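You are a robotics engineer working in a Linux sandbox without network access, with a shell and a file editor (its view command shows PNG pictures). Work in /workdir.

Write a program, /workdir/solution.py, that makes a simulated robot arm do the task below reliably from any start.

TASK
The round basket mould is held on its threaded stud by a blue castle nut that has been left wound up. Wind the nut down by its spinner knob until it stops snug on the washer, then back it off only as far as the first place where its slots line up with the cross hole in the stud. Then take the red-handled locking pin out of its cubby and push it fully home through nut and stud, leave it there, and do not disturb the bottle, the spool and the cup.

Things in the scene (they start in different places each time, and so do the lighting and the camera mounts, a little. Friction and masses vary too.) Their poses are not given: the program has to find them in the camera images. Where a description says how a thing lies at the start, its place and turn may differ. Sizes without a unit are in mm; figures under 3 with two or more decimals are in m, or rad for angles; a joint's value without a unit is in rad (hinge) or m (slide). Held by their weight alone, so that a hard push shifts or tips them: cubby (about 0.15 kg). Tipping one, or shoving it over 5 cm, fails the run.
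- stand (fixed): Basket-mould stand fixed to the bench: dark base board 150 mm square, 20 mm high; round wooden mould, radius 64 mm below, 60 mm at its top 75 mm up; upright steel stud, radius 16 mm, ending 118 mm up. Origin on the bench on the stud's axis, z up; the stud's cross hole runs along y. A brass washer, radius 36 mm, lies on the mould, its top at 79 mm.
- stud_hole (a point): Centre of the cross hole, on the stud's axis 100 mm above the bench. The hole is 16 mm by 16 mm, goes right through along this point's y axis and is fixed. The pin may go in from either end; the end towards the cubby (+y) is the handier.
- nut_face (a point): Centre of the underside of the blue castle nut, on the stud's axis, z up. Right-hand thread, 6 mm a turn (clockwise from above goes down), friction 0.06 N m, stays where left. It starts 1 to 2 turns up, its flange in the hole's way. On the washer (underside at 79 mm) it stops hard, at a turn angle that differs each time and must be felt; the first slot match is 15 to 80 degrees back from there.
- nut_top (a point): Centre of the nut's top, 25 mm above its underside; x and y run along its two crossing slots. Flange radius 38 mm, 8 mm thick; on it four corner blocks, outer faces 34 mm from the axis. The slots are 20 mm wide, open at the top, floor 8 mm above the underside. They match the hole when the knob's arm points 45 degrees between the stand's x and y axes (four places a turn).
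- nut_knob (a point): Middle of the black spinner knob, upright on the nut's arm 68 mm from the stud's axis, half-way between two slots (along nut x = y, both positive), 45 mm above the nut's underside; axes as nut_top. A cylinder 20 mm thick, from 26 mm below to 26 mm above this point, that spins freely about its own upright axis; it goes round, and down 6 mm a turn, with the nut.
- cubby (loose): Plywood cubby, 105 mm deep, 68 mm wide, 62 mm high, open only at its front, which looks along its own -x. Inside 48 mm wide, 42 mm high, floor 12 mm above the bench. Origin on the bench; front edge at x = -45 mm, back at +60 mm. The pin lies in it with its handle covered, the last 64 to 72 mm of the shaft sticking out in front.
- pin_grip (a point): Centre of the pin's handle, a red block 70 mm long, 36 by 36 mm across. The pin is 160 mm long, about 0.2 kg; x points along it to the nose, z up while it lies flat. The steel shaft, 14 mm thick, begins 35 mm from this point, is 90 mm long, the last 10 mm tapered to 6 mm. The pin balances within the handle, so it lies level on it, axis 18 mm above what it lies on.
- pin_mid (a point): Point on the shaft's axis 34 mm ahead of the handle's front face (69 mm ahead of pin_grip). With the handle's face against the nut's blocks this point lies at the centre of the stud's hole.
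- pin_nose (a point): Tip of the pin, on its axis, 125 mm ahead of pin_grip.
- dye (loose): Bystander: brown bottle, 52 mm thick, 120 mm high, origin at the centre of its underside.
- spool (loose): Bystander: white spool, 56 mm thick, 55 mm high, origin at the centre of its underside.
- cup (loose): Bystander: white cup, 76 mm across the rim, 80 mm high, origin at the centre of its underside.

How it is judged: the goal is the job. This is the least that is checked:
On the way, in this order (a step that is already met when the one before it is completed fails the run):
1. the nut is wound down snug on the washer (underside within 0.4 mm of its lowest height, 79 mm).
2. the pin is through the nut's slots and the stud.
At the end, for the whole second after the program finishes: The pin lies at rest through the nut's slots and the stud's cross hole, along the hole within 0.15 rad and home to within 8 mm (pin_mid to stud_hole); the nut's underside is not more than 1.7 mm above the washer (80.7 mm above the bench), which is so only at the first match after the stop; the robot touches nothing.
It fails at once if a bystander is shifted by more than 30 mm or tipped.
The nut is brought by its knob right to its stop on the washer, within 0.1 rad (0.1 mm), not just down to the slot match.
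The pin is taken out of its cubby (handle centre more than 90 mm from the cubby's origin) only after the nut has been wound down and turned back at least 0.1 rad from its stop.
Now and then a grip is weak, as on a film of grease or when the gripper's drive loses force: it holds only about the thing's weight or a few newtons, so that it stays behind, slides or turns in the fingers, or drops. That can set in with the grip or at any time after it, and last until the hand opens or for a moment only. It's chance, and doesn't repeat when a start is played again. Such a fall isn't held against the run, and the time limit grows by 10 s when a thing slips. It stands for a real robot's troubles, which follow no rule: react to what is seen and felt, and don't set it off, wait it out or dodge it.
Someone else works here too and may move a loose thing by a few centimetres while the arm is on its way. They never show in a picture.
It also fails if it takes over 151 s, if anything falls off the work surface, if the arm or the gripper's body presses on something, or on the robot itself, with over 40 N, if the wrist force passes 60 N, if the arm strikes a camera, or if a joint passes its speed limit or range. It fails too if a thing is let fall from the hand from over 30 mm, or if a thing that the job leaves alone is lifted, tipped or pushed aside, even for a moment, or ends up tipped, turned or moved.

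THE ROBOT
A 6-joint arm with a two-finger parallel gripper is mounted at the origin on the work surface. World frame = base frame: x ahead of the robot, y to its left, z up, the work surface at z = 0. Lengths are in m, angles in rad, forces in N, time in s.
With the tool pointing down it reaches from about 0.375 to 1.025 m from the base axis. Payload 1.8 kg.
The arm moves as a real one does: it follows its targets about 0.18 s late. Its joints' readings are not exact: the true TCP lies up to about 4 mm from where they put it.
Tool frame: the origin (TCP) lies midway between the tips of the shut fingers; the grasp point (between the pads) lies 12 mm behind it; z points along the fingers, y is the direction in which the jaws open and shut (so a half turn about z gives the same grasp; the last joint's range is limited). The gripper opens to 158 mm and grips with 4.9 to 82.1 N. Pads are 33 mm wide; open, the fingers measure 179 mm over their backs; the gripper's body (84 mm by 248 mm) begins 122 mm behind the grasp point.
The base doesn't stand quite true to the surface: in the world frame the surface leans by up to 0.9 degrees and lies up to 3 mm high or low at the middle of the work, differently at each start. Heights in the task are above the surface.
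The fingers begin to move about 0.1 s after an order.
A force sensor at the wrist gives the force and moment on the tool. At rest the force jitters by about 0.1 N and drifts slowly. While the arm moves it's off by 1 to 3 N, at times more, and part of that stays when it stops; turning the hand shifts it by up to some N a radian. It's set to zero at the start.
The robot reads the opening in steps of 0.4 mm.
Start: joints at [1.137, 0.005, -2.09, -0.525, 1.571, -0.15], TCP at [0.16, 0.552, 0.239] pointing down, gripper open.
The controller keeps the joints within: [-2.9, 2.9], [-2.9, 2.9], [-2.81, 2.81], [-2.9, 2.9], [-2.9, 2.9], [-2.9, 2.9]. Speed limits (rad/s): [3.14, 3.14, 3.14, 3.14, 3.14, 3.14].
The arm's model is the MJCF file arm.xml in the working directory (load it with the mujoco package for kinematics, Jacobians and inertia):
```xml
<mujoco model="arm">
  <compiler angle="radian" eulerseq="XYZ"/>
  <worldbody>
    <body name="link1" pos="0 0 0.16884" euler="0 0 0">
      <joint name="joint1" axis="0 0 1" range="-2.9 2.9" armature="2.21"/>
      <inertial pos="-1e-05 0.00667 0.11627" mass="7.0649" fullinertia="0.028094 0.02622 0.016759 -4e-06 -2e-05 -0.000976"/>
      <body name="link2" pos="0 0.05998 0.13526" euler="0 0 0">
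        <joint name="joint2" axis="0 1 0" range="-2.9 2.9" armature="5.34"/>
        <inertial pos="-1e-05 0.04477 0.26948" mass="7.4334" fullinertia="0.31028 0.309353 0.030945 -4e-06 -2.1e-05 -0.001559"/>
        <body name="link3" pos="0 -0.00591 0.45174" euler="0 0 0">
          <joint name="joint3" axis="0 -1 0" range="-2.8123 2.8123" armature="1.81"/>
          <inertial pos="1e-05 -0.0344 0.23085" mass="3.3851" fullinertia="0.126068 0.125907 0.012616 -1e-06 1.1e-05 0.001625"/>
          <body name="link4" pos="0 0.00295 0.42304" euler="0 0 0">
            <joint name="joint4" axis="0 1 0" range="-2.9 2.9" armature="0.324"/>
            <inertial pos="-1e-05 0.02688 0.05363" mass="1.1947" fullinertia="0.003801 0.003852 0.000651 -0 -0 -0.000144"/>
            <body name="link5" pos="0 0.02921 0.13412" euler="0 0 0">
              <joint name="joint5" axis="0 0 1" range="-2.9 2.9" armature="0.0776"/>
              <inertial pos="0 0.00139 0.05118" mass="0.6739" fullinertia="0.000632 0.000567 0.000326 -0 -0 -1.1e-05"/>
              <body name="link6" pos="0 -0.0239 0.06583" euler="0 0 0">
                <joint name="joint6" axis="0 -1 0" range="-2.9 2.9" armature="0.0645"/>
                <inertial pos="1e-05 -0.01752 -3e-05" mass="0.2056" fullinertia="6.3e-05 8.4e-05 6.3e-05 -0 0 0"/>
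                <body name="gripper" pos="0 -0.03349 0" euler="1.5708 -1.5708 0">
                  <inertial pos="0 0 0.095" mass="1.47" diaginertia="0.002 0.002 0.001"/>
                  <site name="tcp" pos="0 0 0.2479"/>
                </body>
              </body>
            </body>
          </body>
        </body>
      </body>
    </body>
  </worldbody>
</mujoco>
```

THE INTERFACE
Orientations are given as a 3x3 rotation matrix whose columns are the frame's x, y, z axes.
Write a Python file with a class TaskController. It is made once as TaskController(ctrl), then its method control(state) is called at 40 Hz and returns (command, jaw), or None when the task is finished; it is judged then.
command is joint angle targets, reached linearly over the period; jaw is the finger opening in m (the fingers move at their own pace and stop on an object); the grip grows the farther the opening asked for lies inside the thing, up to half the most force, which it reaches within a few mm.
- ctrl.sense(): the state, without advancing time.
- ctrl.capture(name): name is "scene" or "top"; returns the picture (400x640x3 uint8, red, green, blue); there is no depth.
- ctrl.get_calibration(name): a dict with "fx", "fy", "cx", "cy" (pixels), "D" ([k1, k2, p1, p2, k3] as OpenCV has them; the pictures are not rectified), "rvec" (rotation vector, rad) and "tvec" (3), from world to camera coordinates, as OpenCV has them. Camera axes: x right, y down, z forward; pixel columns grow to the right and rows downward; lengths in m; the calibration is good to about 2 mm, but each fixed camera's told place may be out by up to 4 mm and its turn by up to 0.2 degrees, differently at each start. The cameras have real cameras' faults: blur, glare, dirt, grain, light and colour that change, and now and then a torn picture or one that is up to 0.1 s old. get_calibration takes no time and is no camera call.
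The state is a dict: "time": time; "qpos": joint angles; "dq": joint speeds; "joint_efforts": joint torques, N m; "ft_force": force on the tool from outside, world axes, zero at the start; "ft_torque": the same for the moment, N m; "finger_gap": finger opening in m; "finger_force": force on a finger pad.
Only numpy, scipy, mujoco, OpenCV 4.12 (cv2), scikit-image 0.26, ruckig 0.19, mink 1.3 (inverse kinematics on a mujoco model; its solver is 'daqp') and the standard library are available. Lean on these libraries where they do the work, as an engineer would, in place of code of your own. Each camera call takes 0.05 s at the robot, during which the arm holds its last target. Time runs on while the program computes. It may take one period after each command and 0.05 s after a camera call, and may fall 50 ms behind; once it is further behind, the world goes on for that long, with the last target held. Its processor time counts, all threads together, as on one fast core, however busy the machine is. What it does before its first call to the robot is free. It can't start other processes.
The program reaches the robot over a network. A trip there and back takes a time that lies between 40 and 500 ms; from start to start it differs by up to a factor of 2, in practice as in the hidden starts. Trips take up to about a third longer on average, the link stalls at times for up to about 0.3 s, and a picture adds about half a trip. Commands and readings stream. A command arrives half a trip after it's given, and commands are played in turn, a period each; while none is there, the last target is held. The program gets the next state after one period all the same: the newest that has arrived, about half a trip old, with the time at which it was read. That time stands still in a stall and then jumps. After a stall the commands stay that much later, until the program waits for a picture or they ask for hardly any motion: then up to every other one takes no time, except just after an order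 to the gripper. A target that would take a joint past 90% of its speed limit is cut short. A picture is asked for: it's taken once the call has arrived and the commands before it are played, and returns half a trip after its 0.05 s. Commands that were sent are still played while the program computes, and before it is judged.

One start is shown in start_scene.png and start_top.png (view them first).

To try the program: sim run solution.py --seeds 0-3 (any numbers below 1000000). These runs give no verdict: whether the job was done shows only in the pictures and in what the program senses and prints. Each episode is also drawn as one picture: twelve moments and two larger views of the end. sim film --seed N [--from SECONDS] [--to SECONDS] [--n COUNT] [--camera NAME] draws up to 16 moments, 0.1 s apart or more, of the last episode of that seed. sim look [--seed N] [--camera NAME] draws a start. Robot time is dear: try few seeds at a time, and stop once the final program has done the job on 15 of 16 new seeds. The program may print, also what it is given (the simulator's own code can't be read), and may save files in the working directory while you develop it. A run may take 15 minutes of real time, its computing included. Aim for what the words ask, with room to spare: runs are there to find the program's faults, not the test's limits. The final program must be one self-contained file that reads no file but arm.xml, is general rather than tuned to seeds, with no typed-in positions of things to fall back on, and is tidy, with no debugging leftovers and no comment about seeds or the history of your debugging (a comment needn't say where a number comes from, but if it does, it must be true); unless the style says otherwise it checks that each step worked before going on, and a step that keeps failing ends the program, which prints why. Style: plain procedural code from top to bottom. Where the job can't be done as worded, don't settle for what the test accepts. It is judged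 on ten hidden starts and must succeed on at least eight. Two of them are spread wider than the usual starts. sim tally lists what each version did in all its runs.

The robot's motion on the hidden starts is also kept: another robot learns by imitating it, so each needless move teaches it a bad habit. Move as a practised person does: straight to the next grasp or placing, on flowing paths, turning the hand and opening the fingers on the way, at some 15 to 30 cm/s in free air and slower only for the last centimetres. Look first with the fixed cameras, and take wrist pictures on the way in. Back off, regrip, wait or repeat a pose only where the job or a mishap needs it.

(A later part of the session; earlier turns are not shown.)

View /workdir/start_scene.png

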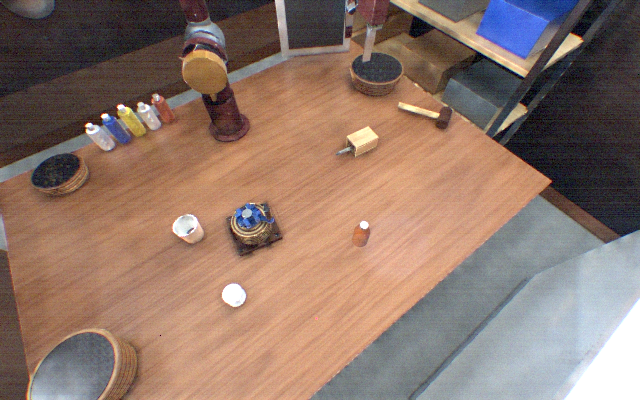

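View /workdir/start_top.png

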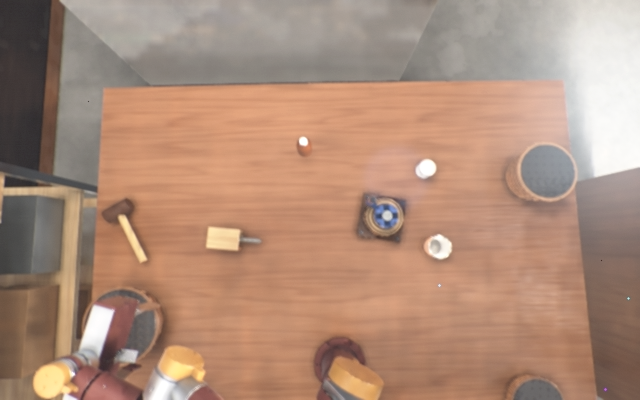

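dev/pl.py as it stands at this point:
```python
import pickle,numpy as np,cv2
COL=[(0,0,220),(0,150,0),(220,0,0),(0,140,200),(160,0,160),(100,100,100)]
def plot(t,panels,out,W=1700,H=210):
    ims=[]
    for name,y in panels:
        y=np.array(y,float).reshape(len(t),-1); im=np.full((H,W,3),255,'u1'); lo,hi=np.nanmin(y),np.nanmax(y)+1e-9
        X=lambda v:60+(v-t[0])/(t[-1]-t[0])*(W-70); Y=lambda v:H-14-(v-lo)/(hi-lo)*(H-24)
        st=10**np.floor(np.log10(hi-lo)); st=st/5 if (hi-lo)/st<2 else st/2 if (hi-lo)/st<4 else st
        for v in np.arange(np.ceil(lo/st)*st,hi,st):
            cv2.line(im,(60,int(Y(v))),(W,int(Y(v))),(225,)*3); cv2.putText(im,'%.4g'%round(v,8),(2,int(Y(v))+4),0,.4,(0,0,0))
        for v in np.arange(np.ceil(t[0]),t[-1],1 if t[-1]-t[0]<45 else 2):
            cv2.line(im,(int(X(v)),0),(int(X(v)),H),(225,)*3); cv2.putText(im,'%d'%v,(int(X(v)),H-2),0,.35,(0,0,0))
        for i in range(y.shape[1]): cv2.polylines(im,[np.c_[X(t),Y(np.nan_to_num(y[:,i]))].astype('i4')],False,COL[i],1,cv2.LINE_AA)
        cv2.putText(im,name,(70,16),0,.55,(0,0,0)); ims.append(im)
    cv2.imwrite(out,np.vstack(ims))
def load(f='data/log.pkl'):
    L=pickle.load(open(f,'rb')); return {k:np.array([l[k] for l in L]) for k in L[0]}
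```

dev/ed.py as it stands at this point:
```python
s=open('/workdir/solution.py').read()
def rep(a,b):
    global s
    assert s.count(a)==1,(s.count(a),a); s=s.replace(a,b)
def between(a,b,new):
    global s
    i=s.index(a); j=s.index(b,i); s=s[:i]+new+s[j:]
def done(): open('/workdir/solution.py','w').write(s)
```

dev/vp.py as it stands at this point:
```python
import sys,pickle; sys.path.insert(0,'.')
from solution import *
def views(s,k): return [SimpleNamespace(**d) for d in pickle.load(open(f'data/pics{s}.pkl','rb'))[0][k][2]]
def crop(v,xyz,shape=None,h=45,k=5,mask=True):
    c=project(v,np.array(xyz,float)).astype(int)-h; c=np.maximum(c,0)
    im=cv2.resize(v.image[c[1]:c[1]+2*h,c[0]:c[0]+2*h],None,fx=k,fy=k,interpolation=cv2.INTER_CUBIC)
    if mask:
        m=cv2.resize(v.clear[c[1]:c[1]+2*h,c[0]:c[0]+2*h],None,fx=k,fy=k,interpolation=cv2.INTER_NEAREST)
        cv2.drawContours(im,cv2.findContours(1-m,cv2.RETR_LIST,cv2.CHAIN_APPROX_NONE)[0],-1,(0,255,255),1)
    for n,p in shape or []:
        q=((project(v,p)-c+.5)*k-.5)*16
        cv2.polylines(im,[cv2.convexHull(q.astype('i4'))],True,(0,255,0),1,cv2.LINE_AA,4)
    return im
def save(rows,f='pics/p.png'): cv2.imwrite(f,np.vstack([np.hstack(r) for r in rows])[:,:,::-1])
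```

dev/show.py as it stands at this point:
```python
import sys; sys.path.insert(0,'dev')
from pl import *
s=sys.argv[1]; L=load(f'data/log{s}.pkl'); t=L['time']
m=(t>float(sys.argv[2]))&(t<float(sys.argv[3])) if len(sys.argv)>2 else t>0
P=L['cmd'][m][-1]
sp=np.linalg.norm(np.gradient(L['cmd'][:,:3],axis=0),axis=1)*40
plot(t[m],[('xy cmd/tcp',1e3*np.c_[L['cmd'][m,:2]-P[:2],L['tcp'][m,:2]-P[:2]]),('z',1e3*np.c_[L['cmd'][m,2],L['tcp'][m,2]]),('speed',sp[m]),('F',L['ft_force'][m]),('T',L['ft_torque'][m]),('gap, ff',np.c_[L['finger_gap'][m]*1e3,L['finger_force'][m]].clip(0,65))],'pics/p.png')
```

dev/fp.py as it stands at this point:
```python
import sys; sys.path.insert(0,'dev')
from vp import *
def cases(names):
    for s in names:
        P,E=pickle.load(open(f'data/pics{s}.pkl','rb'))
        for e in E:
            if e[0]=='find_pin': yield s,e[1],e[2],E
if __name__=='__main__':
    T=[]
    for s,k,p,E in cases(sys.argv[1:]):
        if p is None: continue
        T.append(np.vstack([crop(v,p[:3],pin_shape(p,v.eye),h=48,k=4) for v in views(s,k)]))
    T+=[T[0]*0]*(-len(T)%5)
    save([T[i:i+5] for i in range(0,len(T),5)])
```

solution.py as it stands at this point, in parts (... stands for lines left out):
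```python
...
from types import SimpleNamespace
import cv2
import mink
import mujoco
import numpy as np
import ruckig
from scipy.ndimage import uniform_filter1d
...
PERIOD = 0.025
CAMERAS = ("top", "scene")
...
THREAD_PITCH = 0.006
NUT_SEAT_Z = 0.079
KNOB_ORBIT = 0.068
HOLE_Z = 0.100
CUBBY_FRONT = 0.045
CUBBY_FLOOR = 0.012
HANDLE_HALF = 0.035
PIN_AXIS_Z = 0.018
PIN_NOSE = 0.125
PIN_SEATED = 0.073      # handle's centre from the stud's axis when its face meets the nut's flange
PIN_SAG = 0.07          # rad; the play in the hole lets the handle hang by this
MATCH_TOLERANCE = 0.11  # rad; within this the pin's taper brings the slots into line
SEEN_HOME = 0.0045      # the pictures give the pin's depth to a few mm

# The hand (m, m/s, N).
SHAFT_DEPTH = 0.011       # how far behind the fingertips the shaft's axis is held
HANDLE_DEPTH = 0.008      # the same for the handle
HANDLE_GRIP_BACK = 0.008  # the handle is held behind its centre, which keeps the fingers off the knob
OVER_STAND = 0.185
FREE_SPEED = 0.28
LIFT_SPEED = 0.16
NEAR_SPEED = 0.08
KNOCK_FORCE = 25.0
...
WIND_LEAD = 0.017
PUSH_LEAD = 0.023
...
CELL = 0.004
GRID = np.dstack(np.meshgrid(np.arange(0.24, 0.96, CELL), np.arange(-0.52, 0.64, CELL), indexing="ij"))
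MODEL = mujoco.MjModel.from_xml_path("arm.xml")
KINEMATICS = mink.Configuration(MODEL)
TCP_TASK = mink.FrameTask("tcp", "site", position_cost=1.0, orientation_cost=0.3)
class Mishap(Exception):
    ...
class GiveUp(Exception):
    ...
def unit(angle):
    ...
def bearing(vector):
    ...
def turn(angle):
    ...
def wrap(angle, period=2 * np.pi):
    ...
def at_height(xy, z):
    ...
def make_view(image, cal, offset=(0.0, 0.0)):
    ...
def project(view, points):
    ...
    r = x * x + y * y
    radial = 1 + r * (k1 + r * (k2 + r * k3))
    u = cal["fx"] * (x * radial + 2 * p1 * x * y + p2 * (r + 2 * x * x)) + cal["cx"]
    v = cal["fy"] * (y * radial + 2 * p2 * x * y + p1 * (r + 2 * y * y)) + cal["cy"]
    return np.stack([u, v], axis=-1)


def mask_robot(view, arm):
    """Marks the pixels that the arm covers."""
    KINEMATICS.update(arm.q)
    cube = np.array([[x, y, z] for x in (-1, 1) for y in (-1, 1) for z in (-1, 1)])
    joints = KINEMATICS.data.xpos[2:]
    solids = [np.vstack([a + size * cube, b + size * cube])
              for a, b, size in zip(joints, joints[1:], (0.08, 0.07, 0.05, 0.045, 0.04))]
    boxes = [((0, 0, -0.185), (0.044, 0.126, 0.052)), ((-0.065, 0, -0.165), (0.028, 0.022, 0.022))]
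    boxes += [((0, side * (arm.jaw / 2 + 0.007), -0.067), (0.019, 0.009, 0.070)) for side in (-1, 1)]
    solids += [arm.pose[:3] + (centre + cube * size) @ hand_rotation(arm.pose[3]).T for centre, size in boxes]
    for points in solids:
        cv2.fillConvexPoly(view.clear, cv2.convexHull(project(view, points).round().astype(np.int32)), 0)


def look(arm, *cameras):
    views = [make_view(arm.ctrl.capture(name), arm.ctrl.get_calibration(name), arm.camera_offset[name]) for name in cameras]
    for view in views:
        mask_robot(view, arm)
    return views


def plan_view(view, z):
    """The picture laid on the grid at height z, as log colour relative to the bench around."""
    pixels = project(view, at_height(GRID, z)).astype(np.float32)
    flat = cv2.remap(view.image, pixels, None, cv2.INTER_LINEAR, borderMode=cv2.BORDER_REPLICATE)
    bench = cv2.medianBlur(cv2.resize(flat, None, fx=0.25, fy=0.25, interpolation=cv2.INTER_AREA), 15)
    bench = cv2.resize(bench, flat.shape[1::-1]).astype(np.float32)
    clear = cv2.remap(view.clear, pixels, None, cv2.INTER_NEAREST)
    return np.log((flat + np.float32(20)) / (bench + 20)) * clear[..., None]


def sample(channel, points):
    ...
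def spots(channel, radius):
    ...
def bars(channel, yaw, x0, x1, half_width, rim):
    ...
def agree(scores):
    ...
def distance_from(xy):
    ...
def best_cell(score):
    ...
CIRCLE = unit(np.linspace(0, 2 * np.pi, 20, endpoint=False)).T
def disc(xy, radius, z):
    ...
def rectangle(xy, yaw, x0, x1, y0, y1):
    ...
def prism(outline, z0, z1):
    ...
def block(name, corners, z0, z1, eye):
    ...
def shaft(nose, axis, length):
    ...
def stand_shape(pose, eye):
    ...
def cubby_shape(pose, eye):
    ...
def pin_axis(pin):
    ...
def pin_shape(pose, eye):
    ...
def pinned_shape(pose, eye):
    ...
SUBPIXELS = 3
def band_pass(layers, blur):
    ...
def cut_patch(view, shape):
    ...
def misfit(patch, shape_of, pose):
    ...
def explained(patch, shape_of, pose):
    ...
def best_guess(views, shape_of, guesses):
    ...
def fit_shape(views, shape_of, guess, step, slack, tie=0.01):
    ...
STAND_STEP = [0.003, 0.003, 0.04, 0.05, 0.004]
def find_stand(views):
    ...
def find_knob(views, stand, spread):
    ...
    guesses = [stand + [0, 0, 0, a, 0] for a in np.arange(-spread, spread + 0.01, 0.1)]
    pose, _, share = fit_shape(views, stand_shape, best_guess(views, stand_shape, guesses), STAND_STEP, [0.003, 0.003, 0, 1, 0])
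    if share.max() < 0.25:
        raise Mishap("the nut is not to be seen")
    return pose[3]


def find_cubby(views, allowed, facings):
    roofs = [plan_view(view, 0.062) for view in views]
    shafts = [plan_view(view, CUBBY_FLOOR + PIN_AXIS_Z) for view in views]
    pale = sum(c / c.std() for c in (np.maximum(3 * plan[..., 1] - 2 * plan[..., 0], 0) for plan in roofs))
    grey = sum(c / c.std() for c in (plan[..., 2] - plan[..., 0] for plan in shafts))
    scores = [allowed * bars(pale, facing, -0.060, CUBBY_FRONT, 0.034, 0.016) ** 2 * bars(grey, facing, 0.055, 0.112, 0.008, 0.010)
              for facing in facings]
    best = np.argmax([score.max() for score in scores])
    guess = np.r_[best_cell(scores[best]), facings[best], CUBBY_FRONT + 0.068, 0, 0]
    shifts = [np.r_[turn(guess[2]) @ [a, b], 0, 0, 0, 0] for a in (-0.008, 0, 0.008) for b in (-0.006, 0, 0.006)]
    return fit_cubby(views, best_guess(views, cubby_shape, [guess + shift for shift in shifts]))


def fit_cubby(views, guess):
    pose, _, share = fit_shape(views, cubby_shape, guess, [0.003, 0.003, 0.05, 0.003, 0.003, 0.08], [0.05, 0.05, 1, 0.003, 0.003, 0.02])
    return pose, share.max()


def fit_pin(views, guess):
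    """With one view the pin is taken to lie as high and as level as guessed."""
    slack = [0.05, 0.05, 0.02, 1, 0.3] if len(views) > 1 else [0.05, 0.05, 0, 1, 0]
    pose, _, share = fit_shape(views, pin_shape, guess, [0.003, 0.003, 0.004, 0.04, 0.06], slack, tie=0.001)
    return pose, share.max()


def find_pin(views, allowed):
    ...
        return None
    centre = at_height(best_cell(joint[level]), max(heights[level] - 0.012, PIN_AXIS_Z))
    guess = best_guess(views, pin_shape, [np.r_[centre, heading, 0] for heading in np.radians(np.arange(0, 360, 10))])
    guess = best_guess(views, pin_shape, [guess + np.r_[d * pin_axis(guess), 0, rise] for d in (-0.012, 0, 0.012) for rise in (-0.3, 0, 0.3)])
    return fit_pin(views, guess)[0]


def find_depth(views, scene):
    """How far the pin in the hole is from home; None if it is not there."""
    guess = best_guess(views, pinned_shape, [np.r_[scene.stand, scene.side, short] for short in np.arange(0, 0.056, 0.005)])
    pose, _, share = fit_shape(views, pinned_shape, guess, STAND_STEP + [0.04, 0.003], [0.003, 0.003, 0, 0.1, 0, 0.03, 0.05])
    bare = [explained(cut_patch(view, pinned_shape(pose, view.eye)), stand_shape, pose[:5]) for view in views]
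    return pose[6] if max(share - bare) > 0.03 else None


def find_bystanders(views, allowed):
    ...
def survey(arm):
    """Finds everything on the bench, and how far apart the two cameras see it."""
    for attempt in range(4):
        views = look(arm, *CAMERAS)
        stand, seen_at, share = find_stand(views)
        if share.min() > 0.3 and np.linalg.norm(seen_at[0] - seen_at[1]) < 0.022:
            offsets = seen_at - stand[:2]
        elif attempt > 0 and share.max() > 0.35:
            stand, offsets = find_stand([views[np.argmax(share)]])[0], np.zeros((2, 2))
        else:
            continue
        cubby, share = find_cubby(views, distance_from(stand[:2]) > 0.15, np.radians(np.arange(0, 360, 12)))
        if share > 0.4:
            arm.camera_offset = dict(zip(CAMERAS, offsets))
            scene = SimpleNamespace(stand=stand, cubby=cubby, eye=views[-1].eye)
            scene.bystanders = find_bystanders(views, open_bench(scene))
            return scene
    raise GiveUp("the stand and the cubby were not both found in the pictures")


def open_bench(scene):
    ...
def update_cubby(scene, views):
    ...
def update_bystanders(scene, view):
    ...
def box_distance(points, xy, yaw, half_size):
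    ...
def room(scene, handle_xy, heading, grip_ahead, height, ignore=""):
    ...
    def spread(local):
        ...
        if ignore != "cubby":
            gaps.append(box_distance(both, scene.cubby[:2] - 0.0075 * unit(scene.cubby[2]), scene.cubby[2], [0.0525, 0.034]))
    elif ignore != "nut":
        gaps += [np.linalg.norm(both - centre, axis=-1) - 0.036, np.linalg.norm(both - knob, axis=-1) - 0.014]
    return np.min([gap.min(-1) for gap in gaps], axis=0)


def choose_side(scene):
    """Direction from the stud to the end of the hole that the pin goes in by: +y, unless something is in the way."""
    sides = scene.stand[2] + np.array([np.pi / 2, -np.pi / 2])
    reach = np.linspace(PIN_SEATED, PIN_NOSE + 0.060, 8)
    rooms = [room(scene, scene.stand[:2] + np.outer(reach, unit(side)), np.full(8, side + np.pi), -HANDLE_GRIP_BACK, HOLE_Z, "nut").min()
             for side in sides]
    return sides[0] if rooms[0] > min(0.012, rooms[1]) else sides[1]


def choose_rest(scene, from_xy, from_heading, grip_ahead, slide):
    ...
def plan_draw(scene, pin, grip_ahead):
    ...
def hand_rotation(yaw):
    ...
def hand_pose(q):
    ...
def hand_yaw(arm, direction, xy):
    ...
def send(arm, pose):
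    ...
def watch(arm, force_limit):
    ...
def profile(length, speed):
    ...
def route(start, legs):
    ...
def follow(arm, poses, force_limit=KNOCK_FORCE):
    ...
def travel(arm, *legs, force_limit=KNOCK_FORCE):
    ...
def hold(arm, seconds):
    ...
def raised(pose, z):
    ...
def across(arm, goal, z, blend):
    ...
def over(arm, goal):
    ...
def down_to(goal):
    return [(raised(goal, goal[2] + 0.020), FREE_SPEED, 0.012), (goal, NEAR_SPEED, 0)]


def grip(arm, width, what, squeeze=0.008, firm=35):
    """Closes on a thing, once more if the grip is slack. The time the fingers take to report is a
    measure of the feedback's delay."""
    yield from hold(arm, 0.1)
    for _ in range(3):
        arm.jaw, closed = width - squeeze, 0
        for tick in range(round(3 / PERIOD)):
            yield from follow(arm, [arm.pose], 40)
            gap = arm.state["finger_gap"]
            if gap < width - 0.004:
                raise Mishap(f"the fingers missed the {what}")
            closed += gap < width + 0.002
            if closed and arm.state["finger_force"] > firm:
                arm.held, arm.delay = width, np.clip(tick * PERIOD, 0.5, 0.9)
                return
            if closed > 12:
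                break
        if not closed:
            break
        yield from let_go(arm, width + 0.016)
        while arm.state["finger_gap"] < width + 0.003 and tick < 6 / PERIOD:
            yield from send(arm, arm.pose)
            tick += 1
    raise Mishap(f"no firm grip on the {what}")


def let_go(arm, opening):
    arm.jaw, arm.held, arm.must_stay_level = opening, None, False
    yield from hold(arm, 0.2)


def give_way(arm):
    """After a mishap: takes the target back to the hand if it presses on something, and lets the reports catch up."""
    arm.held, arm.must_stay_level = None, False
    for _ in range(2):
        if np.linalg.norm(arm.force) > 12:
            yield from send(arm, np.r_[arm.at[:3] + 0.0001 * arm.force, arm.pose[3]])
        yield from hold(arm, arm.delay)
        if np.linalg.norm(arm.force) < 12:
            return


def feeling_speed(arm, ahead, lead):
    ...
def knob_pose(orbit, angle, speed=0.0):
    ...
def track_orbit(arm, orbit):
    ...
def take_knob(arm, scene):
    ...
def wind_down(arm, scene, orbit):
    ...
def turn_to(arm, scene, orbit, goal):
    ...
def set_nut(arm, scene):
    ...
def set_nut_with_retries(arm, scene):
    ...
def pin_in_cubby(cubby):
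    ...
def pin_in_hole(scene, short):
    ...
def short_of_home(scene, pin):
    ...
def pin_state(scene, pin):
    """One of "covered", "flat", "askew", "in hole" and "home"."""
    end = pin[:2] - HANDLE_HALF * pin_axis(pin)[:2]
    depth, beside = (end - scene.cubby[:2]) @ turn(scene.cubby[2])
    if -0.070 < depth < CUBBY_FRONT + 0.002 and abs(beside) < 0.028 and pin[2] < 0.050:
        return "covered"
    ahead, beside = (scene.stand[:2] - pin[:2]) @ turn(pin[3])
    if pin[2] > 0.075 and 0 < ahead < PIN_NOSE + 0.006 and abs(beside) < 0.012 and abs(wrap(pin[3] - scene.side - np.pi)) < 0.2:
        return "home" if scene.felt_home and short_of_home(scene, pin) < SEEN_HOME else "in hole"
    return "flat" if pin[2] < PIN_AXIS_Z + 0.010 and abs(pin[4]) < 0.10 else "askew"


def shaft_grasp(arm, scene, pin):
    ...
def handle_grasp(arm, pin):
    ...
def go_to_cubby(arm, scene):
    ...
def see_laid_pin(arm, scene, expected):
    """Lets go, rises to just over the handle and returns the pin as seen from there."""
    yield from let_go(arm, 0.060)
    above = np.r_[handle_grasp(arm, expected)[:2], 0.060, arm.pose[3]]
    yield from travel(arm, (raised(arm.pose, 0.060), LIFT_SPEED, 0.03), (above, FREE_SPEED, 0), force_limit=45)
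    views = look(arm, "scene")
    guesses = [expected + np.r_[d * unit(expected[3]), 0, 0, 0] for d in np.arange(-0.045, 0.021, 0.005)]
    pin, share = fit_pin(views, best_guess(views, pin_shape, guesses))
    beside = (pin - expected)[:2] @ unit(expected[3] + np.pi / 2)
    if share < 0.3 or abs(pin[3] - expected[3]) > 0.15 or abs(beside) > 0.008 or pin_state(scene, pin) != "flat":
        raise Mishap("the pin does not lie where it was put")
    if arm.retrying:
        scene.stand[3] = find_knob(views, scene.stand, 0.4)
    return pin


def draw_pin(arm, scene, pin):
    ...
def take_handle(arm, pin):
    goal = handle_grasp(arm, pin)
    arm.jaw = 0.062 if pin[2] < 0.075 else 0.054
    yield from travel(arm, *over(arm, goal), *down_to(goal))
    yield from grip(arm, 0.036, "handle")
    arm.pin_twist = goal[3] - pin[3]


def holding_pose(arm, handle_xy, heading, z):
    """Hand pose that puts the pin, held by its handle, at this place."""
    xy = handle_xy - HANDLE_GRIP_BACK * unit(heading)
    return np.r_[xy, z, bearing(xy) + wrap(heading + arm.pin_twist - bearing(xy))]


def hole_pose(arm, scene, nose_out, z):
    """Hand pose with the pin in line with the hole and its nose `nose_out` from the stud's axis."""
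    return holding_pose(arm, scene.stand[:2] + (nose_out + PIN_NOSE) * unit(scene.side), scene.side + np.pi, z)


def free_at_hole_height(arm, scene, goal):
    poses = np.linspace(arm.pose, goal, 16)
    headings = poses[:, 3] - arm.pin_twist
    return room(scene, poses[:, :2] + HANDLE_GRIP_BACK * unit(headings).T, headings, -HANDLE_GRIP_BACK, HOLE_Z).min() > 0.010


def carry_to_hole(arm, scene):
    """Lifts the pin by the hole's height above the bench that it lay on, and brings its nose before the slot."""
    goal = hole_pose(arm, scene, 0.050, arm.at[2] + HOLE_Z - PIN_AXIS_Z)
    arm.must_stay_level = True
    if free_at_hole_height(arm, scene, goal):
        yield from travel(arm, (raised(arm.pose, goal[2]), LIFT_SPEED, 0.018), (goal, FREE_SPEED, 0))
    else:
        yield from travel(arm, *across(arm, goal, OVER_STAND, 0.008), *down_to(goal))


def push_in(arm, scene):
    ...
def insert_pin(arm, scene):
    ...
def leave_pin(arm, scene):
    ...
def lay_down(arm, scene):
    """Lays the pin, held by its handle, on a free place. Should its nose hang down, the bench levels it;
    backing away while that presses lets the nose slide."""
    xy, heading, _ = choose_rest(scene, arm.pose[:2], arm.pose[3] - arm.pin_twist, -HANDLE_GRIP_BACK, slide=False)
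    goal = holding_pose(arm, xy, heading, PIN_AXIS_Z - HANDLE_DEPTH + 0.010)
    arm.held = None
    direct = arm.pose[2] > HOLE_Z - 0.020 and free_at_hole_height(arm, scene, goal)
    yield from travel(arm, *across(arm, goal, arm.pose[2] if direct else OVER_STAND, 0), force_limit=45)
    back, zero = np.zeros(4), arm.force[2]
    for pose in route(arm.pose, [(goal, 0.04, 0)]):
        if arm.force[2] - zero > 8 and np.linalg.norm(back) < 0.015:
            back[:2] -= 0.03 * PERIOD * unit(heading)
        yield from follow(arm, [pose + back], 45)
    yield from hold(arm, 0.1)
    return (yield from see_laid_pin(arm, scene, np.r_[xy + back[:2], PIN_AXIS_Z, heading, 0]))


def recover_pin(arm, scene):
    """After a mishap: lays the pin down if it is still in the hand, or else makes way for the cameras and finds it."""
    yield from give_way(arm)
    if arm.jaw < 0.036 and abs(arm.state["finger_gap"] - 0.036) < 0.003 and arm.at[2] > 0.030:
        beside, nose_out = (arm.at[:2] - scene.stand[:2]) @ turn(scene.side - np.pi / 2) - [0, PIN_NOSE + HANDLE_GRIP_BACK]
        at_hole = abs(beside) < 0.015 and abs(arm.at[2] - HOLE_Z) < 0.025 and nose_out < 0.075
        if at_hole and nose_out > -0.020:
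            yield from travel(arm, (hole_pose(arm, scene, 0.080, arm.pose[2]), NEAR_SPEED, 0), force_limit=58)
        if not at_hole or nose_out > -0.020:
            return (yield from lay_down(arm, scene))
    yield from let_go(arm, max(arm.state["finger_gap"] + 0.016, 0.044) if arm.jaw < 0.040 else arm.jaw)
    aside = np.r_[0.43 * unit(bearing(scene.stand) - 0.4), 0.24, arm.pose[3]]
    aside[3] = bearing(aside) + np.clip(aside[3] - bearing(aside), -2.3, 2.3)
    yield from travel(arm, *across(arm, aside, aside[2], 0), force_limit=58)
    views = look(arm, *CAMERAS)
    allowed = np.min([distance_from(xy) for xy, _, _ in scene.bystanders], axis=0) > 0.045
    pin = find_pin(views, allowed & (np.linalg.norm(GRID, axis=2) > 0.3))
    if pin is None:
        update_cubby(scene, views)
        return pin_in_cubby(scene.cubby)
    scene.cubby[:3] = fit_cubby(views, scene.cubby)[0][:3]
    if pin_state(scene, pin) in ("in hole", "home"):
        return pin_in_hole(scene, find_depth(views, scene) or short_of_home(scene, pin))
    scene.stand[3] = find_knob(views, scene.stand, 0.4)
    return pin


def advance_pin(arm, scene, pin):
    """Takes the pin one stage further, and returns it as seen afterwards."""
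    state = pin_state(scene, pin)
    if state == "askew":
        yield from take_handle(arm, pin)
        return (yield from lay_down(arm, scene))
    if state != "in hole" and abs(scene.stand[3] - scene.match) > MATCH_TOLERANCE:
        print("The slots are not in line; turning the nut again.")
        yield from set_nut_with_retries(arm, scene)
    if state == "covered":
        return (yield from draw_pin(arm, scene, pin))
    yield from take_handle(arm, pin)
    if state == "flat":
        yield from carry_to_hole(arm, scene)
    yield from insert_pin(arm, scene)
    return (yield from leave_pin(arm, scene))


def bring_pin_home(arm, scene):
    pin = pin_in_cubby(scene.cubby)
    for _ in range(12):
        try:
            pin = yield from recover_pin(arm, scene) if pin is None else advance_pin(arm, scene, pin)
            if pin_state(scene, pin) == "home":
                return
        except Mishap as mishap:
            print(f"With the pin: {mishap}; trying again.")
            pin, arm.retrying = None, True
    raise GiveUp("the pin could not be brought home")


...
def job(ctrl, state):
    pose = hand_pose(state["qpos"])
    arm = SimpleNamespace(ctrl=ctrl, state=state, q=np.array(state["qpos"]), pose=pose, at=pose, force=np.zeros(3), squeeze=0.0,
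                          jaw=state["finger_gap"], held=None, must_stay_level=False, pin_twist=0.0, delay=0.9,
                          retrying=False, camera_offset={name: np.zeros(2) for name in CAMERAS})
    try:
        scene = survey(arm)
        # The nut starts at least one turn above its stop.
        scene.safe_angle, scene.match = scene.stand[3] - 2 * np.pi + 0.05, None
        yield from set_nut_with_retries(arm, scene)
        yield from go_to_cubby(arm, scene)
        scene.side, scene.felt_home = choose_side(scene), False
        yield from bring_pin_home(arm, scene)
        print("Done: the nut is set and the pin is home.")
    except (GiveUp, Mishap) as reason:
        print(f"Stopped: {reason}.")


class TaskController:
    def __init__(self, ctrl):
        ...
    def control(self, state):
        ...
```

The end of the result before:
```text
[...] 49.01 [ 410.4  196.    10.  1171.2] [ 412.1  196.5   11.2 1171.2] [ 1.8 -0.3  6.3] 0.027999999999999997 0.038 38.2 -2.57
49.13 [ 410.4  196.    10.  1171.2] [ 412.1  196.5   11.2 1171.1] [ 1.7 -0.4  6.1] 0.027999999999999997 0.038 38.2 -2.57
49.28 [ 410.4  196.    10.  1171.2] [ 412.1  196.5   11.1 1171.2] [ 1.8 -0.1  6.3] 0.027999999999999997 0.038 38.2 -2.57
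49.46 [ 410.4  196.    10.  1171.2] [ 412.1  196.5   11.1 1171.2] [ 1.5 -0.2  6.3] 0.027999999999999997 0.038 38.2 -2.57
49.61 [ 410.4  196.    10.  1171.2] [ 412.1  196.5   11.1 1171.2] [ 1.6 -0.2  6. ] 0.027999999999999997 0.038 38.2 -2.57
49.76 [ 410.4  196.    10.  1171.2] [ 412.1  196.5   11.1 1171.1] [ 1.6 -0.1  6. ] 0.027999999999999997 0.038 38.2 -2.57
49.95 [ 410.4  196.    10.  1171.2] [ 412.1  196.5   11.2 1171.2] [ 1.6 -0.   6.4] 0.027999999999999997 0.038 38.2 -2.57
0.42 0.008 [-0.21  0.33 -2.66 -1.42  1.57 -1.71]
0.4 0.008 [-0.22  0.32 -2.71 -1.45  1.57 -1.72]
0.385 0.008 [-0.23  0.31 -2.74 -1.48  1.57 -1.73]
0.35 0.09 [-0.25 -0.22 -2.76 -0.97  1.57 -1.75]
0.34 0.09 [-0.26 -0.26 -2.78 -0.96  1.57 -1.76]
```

```bash
cd /workdir; python - <<'E'
import sys; sys.path.insert(0,'dev')
from pl import *
for s in (0,1,2,3,4,'6a',8,9,11):
    L=load(f'data/log{s}.pkl'); m=(L['tag']=='carry_to_hole')&(L['finger_force']>35); m2=(L['tag']=='draw_pin')&(L['finger_force']>35)
    print(s,np.unique(L['finger_gap'][m]*1e3).round(2),np.unique(L['finger_gap'][m2]*1e3).round(2))
E
python - <<'E'
import sys; sys.path.insert(0,'dev')
from ed import *
rep('''    solids += [arm.pose[:3] + (centre + cube * size) @ hand_rotation(arm.pose[3]).T for centre, size in boxes]
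    for points in solids:
        cv2.fillConvexPoly(view.clear, cv2.convexHull(project(view, points).round().astype(np.int32)), 0)
''','''    solids += [arm.pose[:3] + (centre + cube * size) @ hand_rotation(arm.pose[3]).T for centre, size in boxes]
    return masked(view, solids)
''')
rep('''def mask_robot(view, arm):
    """Marks the pixels that the arm covers."""
''','''def masked(view, solids):
    """The view with the outlines of these point sets left out."""
    clear = view.clear.copy()
    for points in solids:
        cv2.fillConvexPoly(clear, cv2.convexHull(project(view, points).round().astype(np.int32)), 0)
    return SimpleNamespace(**{**vars(view), "clear": clear})


def without_robot(view, arm):
''')
between("    views = [make_view(arm.ctrl.capture(name)","\n\ndef plan_view",'''    views = [make_view(arm.ctrl.capture(name), arm.ctrl.get_calibration(name), arm.camera_offset[name]) for name in cameras]
    return [without_robot(view, arm) for view in views]
''')
between("def fit_pin(","def find_depth(",'''def redness(view, z):
    plan = plan_view(view, z)
    return np.maximum(plan[..., 0] - plan[..., 1], 0)


def without_fixtures(views, scene, pin_xy):
    """The views without the cubby and the stand, whose edges would pass for a shaft."""
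    xy, yaw = scene.stand[:2], scene.stand[2]
    solids = [prism(rectangle(scene.cubby[:2], scene.cubby[2], -0.063, CUBBY_FRONT + 0.002, -0.037, 0.037), 0, 0.064)]
    if np.linalg.norm(pin_xy - xy) > 0.090:
        solids += [prism(rectangle(xy, yaw, -0.078, 0.078, -0.078, 0.078), 0, 0.020), prism(xy + 0.066 * CIRCLE, 0.020, 0.085)]
    return [masked(view, solids) for view in views]


def fit_pin(views, guess, level):
    """A `level` pin keeps the height and rise of the guess."""
    slack = [0.05, 0.05, 0, 1, 0] if level else [0.05, 0.05, 0.02, 1, 0.3]
    return fit_shape(views, pin_shape, guess, [0.003, 0.003, 0.004, 0.04, 0.06], slack, tie=0.002)[0]


def find_pin(views, scene):
    """The pin by its red handle, wherever it has come to lie; None if no handle shows."""
    allowed = np.min([distance_from(xy) for xy, _, _ in scene.bystanders], axis=0) > 0.045
    heights = np.arange(0.035, 0.125, 0.015)
    red = [[spots(redness(view, z), 0.022) * allowed for view in views] for z in heights]
    joint = [np.min(pair, axis=0) + 0.2 * np.max(pair, axis=0) for pair in red]
    best = np.argmax([score.max() * (1 - z) for score, z in zip(joint, heights)])
    if joint[best].max() < 0.03:
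        return None
    xy, facing = best_cell(joint[best]), scene.cubby[2]
    views = without_fixtures(views, scene, xy)
    ahead, beside = (xy - scene.cubby[:2]) @ turn(facing)
    if 0 < ahead < CUBBY_FRONT + HANDLE_HALF and abs(beside) < 0.025:
        guesses = [np.r_[scene.cubby[:2] + turn(facing) @ [a, b], PIN_AXIS_Z + 0.005, facing, 0]
                   for a in np.arange(0.010, 0.086, 0.007) for b in (-0.005, 0, 0.005)]
        return fit_pin(views, best_guess(views, pin_shape, guesses), level=True)
    z = max(heights[best] - 0.017, PIN_AXIS_Z)
    heading = best_guess(views, pin_shape, [np.r_[xy, z, a, 0] for a in np.radians(np.arange(0, 360, 10))])[3]
    fits = []
    for way in (heading, heading + np.pi):
        guesses = [np.r_[xy + d * unit(way), z + 0.02 * rise, way + a, rise]
                   for d in (-0.008, 0, 0.008) for a in (-0.08, 0.08) for rise in (-0.2, 0, 0.25, 0.5)]
        fits.append(fit_pin(views, best_guess(views, pin_shape, guesses), level=False))
    pin = best_guess(views, pin_shape, [p for p in fits if p[2] + PIN_NOSE * np.sin(p[4]) > -0.015] or fits)
    shaft_xy = pin[:2] + np.outer([0.040, 0.080, 0.120], unit(pin[3]))
    if pin[2] < PIN_AXIS_Z + 0.010 and abs(pin[4]) < 0.17 and box_distance(shaft_xy, scene.stand[:2], scene.stand[2], 0.075).min() > 0:
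        return fit_pin(views, np.r_[pin[:2], PIN_AXIS_Z, pin[3], 0], level=True)
    return pin


''')
rep('''    return "flat" if pin[2] < PIN_AXIS_Z + 0.010 and abs(pin[4]) < 0.10 else "askew"''','''    return "flat" if pin[2] < PIN_AXIS_Z + 0.006 and pin[4] == 0 else "askew"''')
between('''    views = look(arm, "scene")
    guesses = [expected''','''    if arm.retrying:''','''    views = look(arm, "scene")
    bare = without_fixtures(views, scene, expected[:2])
    guesses = [expected + np.r_[d * unit(expected[3]), 0, 0, 0] for d in np.arange(-0.045, 0.021, 0.005)]
    pin = fit_pin(bare, best_guess(bare, pin_shape, guesses), level=True)
    along, beside = (pin - expected)[:2] @ turn(expected[3])
    red = sample(redness(bare[0], 2 * PIN_AXIS_Z), rectangle(pin[:2], pin[3], 0.012, 0.026, -0.009, 0.009)).mean()
    if red < 0.1 or abs(pin[3] - expected[3]) > 0.15 or abs(beside) > 0.009 or pin_state(scene, pin) != "flat":
        raise Mishap("the pin does not lie where it was put")
    if abs(pin[3] - expected[3]) < 0.06:
        # The hand knows better than the camera which way it laid the pin.
        pin = expected + np.r_[along * unit(expected[3]), 0, 0, 0]
''')
rep("return [(raised(goal, goal[2] + 0.020), FREE_SPEED, 0.012), (goal, NEAR_SPEED, 0)]","return [(raised(goal, goal[2] + 0.022), 0.20, 0.012), (goal, NEAR_SPEED, 0)]")
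rep('''            closed += gap < width + 0.002
            if closed and arm.state["finger_force"] > firm:
                arm.held, arm.delay = width,''','''            closed += gap < width * 1.15
            if closed > 1 and arm.state["finger_force"] > firm:
                arm.held, arm.delay = gap,''')
between("        yield from let_go(arm, width + 0.016)","    raise Mishap(f\"no firm",'''        yield from reopen(arm, width + 0.016)
''')
rep('''def give_way(arm):''','''def reopen(arm, opening):
    """Lets go for a new grip at the same place, and waits until the fingers report it."""
    yield from let_go(arm, opening)
    for _ in range(round(2 / PERIOD)):
        if arm.state["finger_gap"] > opening - 0.006:
            return
        yield from send(arm, arm.pose)


def give_way(arm):''')
rep('''    yield from grip(arm, 0.036, "handle")
    arm.pin_twist = goal[3] - pin[3]
''','''    yield from grip(arm, 0.036, "handle")
    arm.pin_twist = goal[3] - pin[3]


def square_grip(arm):
    """The handle can lock askew between the pads, which shows as a wider gap; turns the hand until it is square."""
    way, last = 1, np.inf
    for _ in range(4):
        skew = (arm.held - 0.036) / PAD_WIDTH
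        if skew < 0.012:
            return
        way, last = (-way if skew > last else way), skew
        yield from reopen(arm, 0.052)
        yield from travel(arm, (arm.pose + [0, 0, 0, way * skew], NEAR_SPEED, 0))
        yield from grip(arm, 0.036, "handle")
''')
rep('''    if state == "flat":
        yield from carry_to_hole''','''    if state == "flat":
        yield from square_grip(arm)
        yield from carry_to_hole''')
rep("SHAFT_DEPTH = 0.011 ","PAD_WIDTH = 0.033\nSHAFT_DEPTH = 0.011 ")
between('''    xy, heading, _ = choose_rest(scene, arm.pose[:2], arm.pose[3] - arm.pin_twist''','''    back, zero = np.zeros(4)''','''    heading = arm.pose[3] - arm.pin_twist
    xy = arm.pose[:2] + HANDLE_GRIP_BACK * unit(heading)
    goal = raised(arm.pose, PIN_AXIS_Z - HANDLE_DEPTH + 0.008)
    arm.held = None
    if room(scene, xy, np.array(heading), -HANDLE_GRIP_BACK, PIN_AXIS_Z) < 0.006:
        xy, heading, _ = choose_rest(scene, xy, heading, -HANDLE_GRIP_BACK, slide=False)
        goal = holding_pose(arm, xy, heading, goal[2])
        direct = arm.pose[2] > HOLE_Z - 0.030 and free_at_hole_height(arm, scene, goal)
        yield from travel(arm, *across(arm, goal, max(arm.pose[2], HOLE_Z - HANDLE_DEPTH) if direct else OVER_STAND, 0), force_limit=45)
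''')
rep("for pose in route(arm.pose, [(goal, 0.04, 0)]):","for pose in route(arm.pose, [(raised(goal, min(arm.pose[2], 0.130)), LIFT_SPEED, 0.01), (goal, 0.05, 0)]):")
between('''    if arm.jaw < 0.036 and abs(arm.state["finger_gap"] - 0.036)''','''        beside, nose_out =''','''    if arm.jaw < 0.036 and 0.034 < arm.state["finger_gap"] < 0.042:
''')
between('''    allowed = np.min([distance_from(xy) for xy, _, _ in scene.bystanders], axis=0) > 0.045
    pin = find_pin(views, allowed''',"\n\ndef advance_pin",'''    short = find_depth(views, scene)
    if short is not None:
        return pin_in_hole(scene, short)
    scene.stand[3] = find_knob(views, scene.stand, 0.4)
    update_cubby(scene, views)
    pin = find_pin(views, scene)
    return pin_in_cubby(scene.cubby) if pin is None else pin
''')
rep("        if at_hole and nose_out > -0.020:","        if at_hole and -0.020 < nose_out < 0.045:")
between("    pin = pin_in_cubby(scene.cubby)\n    for _ in range(12)","    raise GiveUp(\"the pin could",'''    pin, mishaps = pin_in_cubby(scene.cubby), 0
    for _ in range(16):
        try:
            pin = yield from recover_pin(arm, scene) if pin is None else advance_pin(arm, scene, pin)
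            if pin_state(scene, pin) == "home":
                return
        except Mishap as mishap:
            pin, mishaps, arm.retrying = None, mishaps + 1, True
            if mishaps > 6:
                raise GiveUp(f"the pin keeps going wrong, last because {mishap}")
            print(f"With the pin: {mishap}; trying again.")
''')
done()
E
cat > dev/fp.py <<'E'
import sys,time; sys.path.insert(0,'dev')
from vp import *
np.set_printoptions(precision=4,suppress=True,linewidth=200)
T=[]
for s in sys.argv[1:]:
    P,E=pickle.load(open(f'data/pics{s}.pkl','rb'))
    sc=SimpleNamespace(stand=[e for e in E if e[0]=='set'][0][1],cubby=[e for e in E if e[0]=='find_cubby'][1][2][0],side=[e for e in E if e[0]=='choose_side'][0][2],felt_home=False)
    sc.bystanders=find_bystanders(views(s,0),open_bench(sc))
    for e in E:
        if e[0]!='find_pin': continue
        V=views(s,e[1]); t=time.process_time(); d=find_depth(V,sc); mv=update_cubby(sc,V); p=find_pin(V,sc)
        print(s,e[1],d,'moved %.4f'%mv,p,None if p is None else pin_state(sc,p),'%.2f'%(time.process_time()-t))
        if p is not None: T.append(np.vstack([crop(v,p[:3],pin_shape(p,v.eye),h=48,k=4) for v in V]))
T+=[T[0]*0]*(-len(T)%5)
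save([T[i:i+5] for i in range(0,len(T),5)])
E
python dev/fp.py A B 4
```

View /workdir/pics/p.png

```text
0 [35.84] [13.39 13.76]
1 [35.84] [13.39 13.76]
2 [35.84] [13.39]
3 [35.84] [13.39]
4 [35.84] [13.39]
6a [35.84] [13.39]
8 [35.84 36.2  36.56] [13.39]
9 [35.84 36.2 ] [13.39]
11 [35.84] [13.39]
A 3 None moved 0.0049 [0.5726 0.2547 0.023  3.8749 0.    ] covered 1.76
A 4 None moved 0.0003 [0.5866 0.2439 0.023  3.8086 0.    ] covered 1.78
A 7 0.031576444369555715 moved 0.0132 [0.4583 0.1865 0.018  4.7387 0.    ] flat 1.62
A 8 0.03684948625884584 moved 0.0005 [0.4581 0.1849 0.018  4.7651 0.    ] flat 1.67
B 3 None moved 0.0022 [0.4082 0.1886 0.018  4.2214 0.    ] flat 1.42
B 4 None moved 0.0001 [0.4091 0.1883 0.018  4.2291 0.    ] flat 1.32
B 5 None moved 0.0001 [0.4513 0.1087 0.0161 4.8306 0.6144] askew 1.53
B 9 None moved 0.0001 [0.4641 0.0866 0.018  1.9648 0.    ] flat 1.23
B 12 None moved 0.0001 [0.4604 0.0869 0.018  2.0047 0.    ] flat 1.29
4 2 None moved 0.0026 None None 1.40
```

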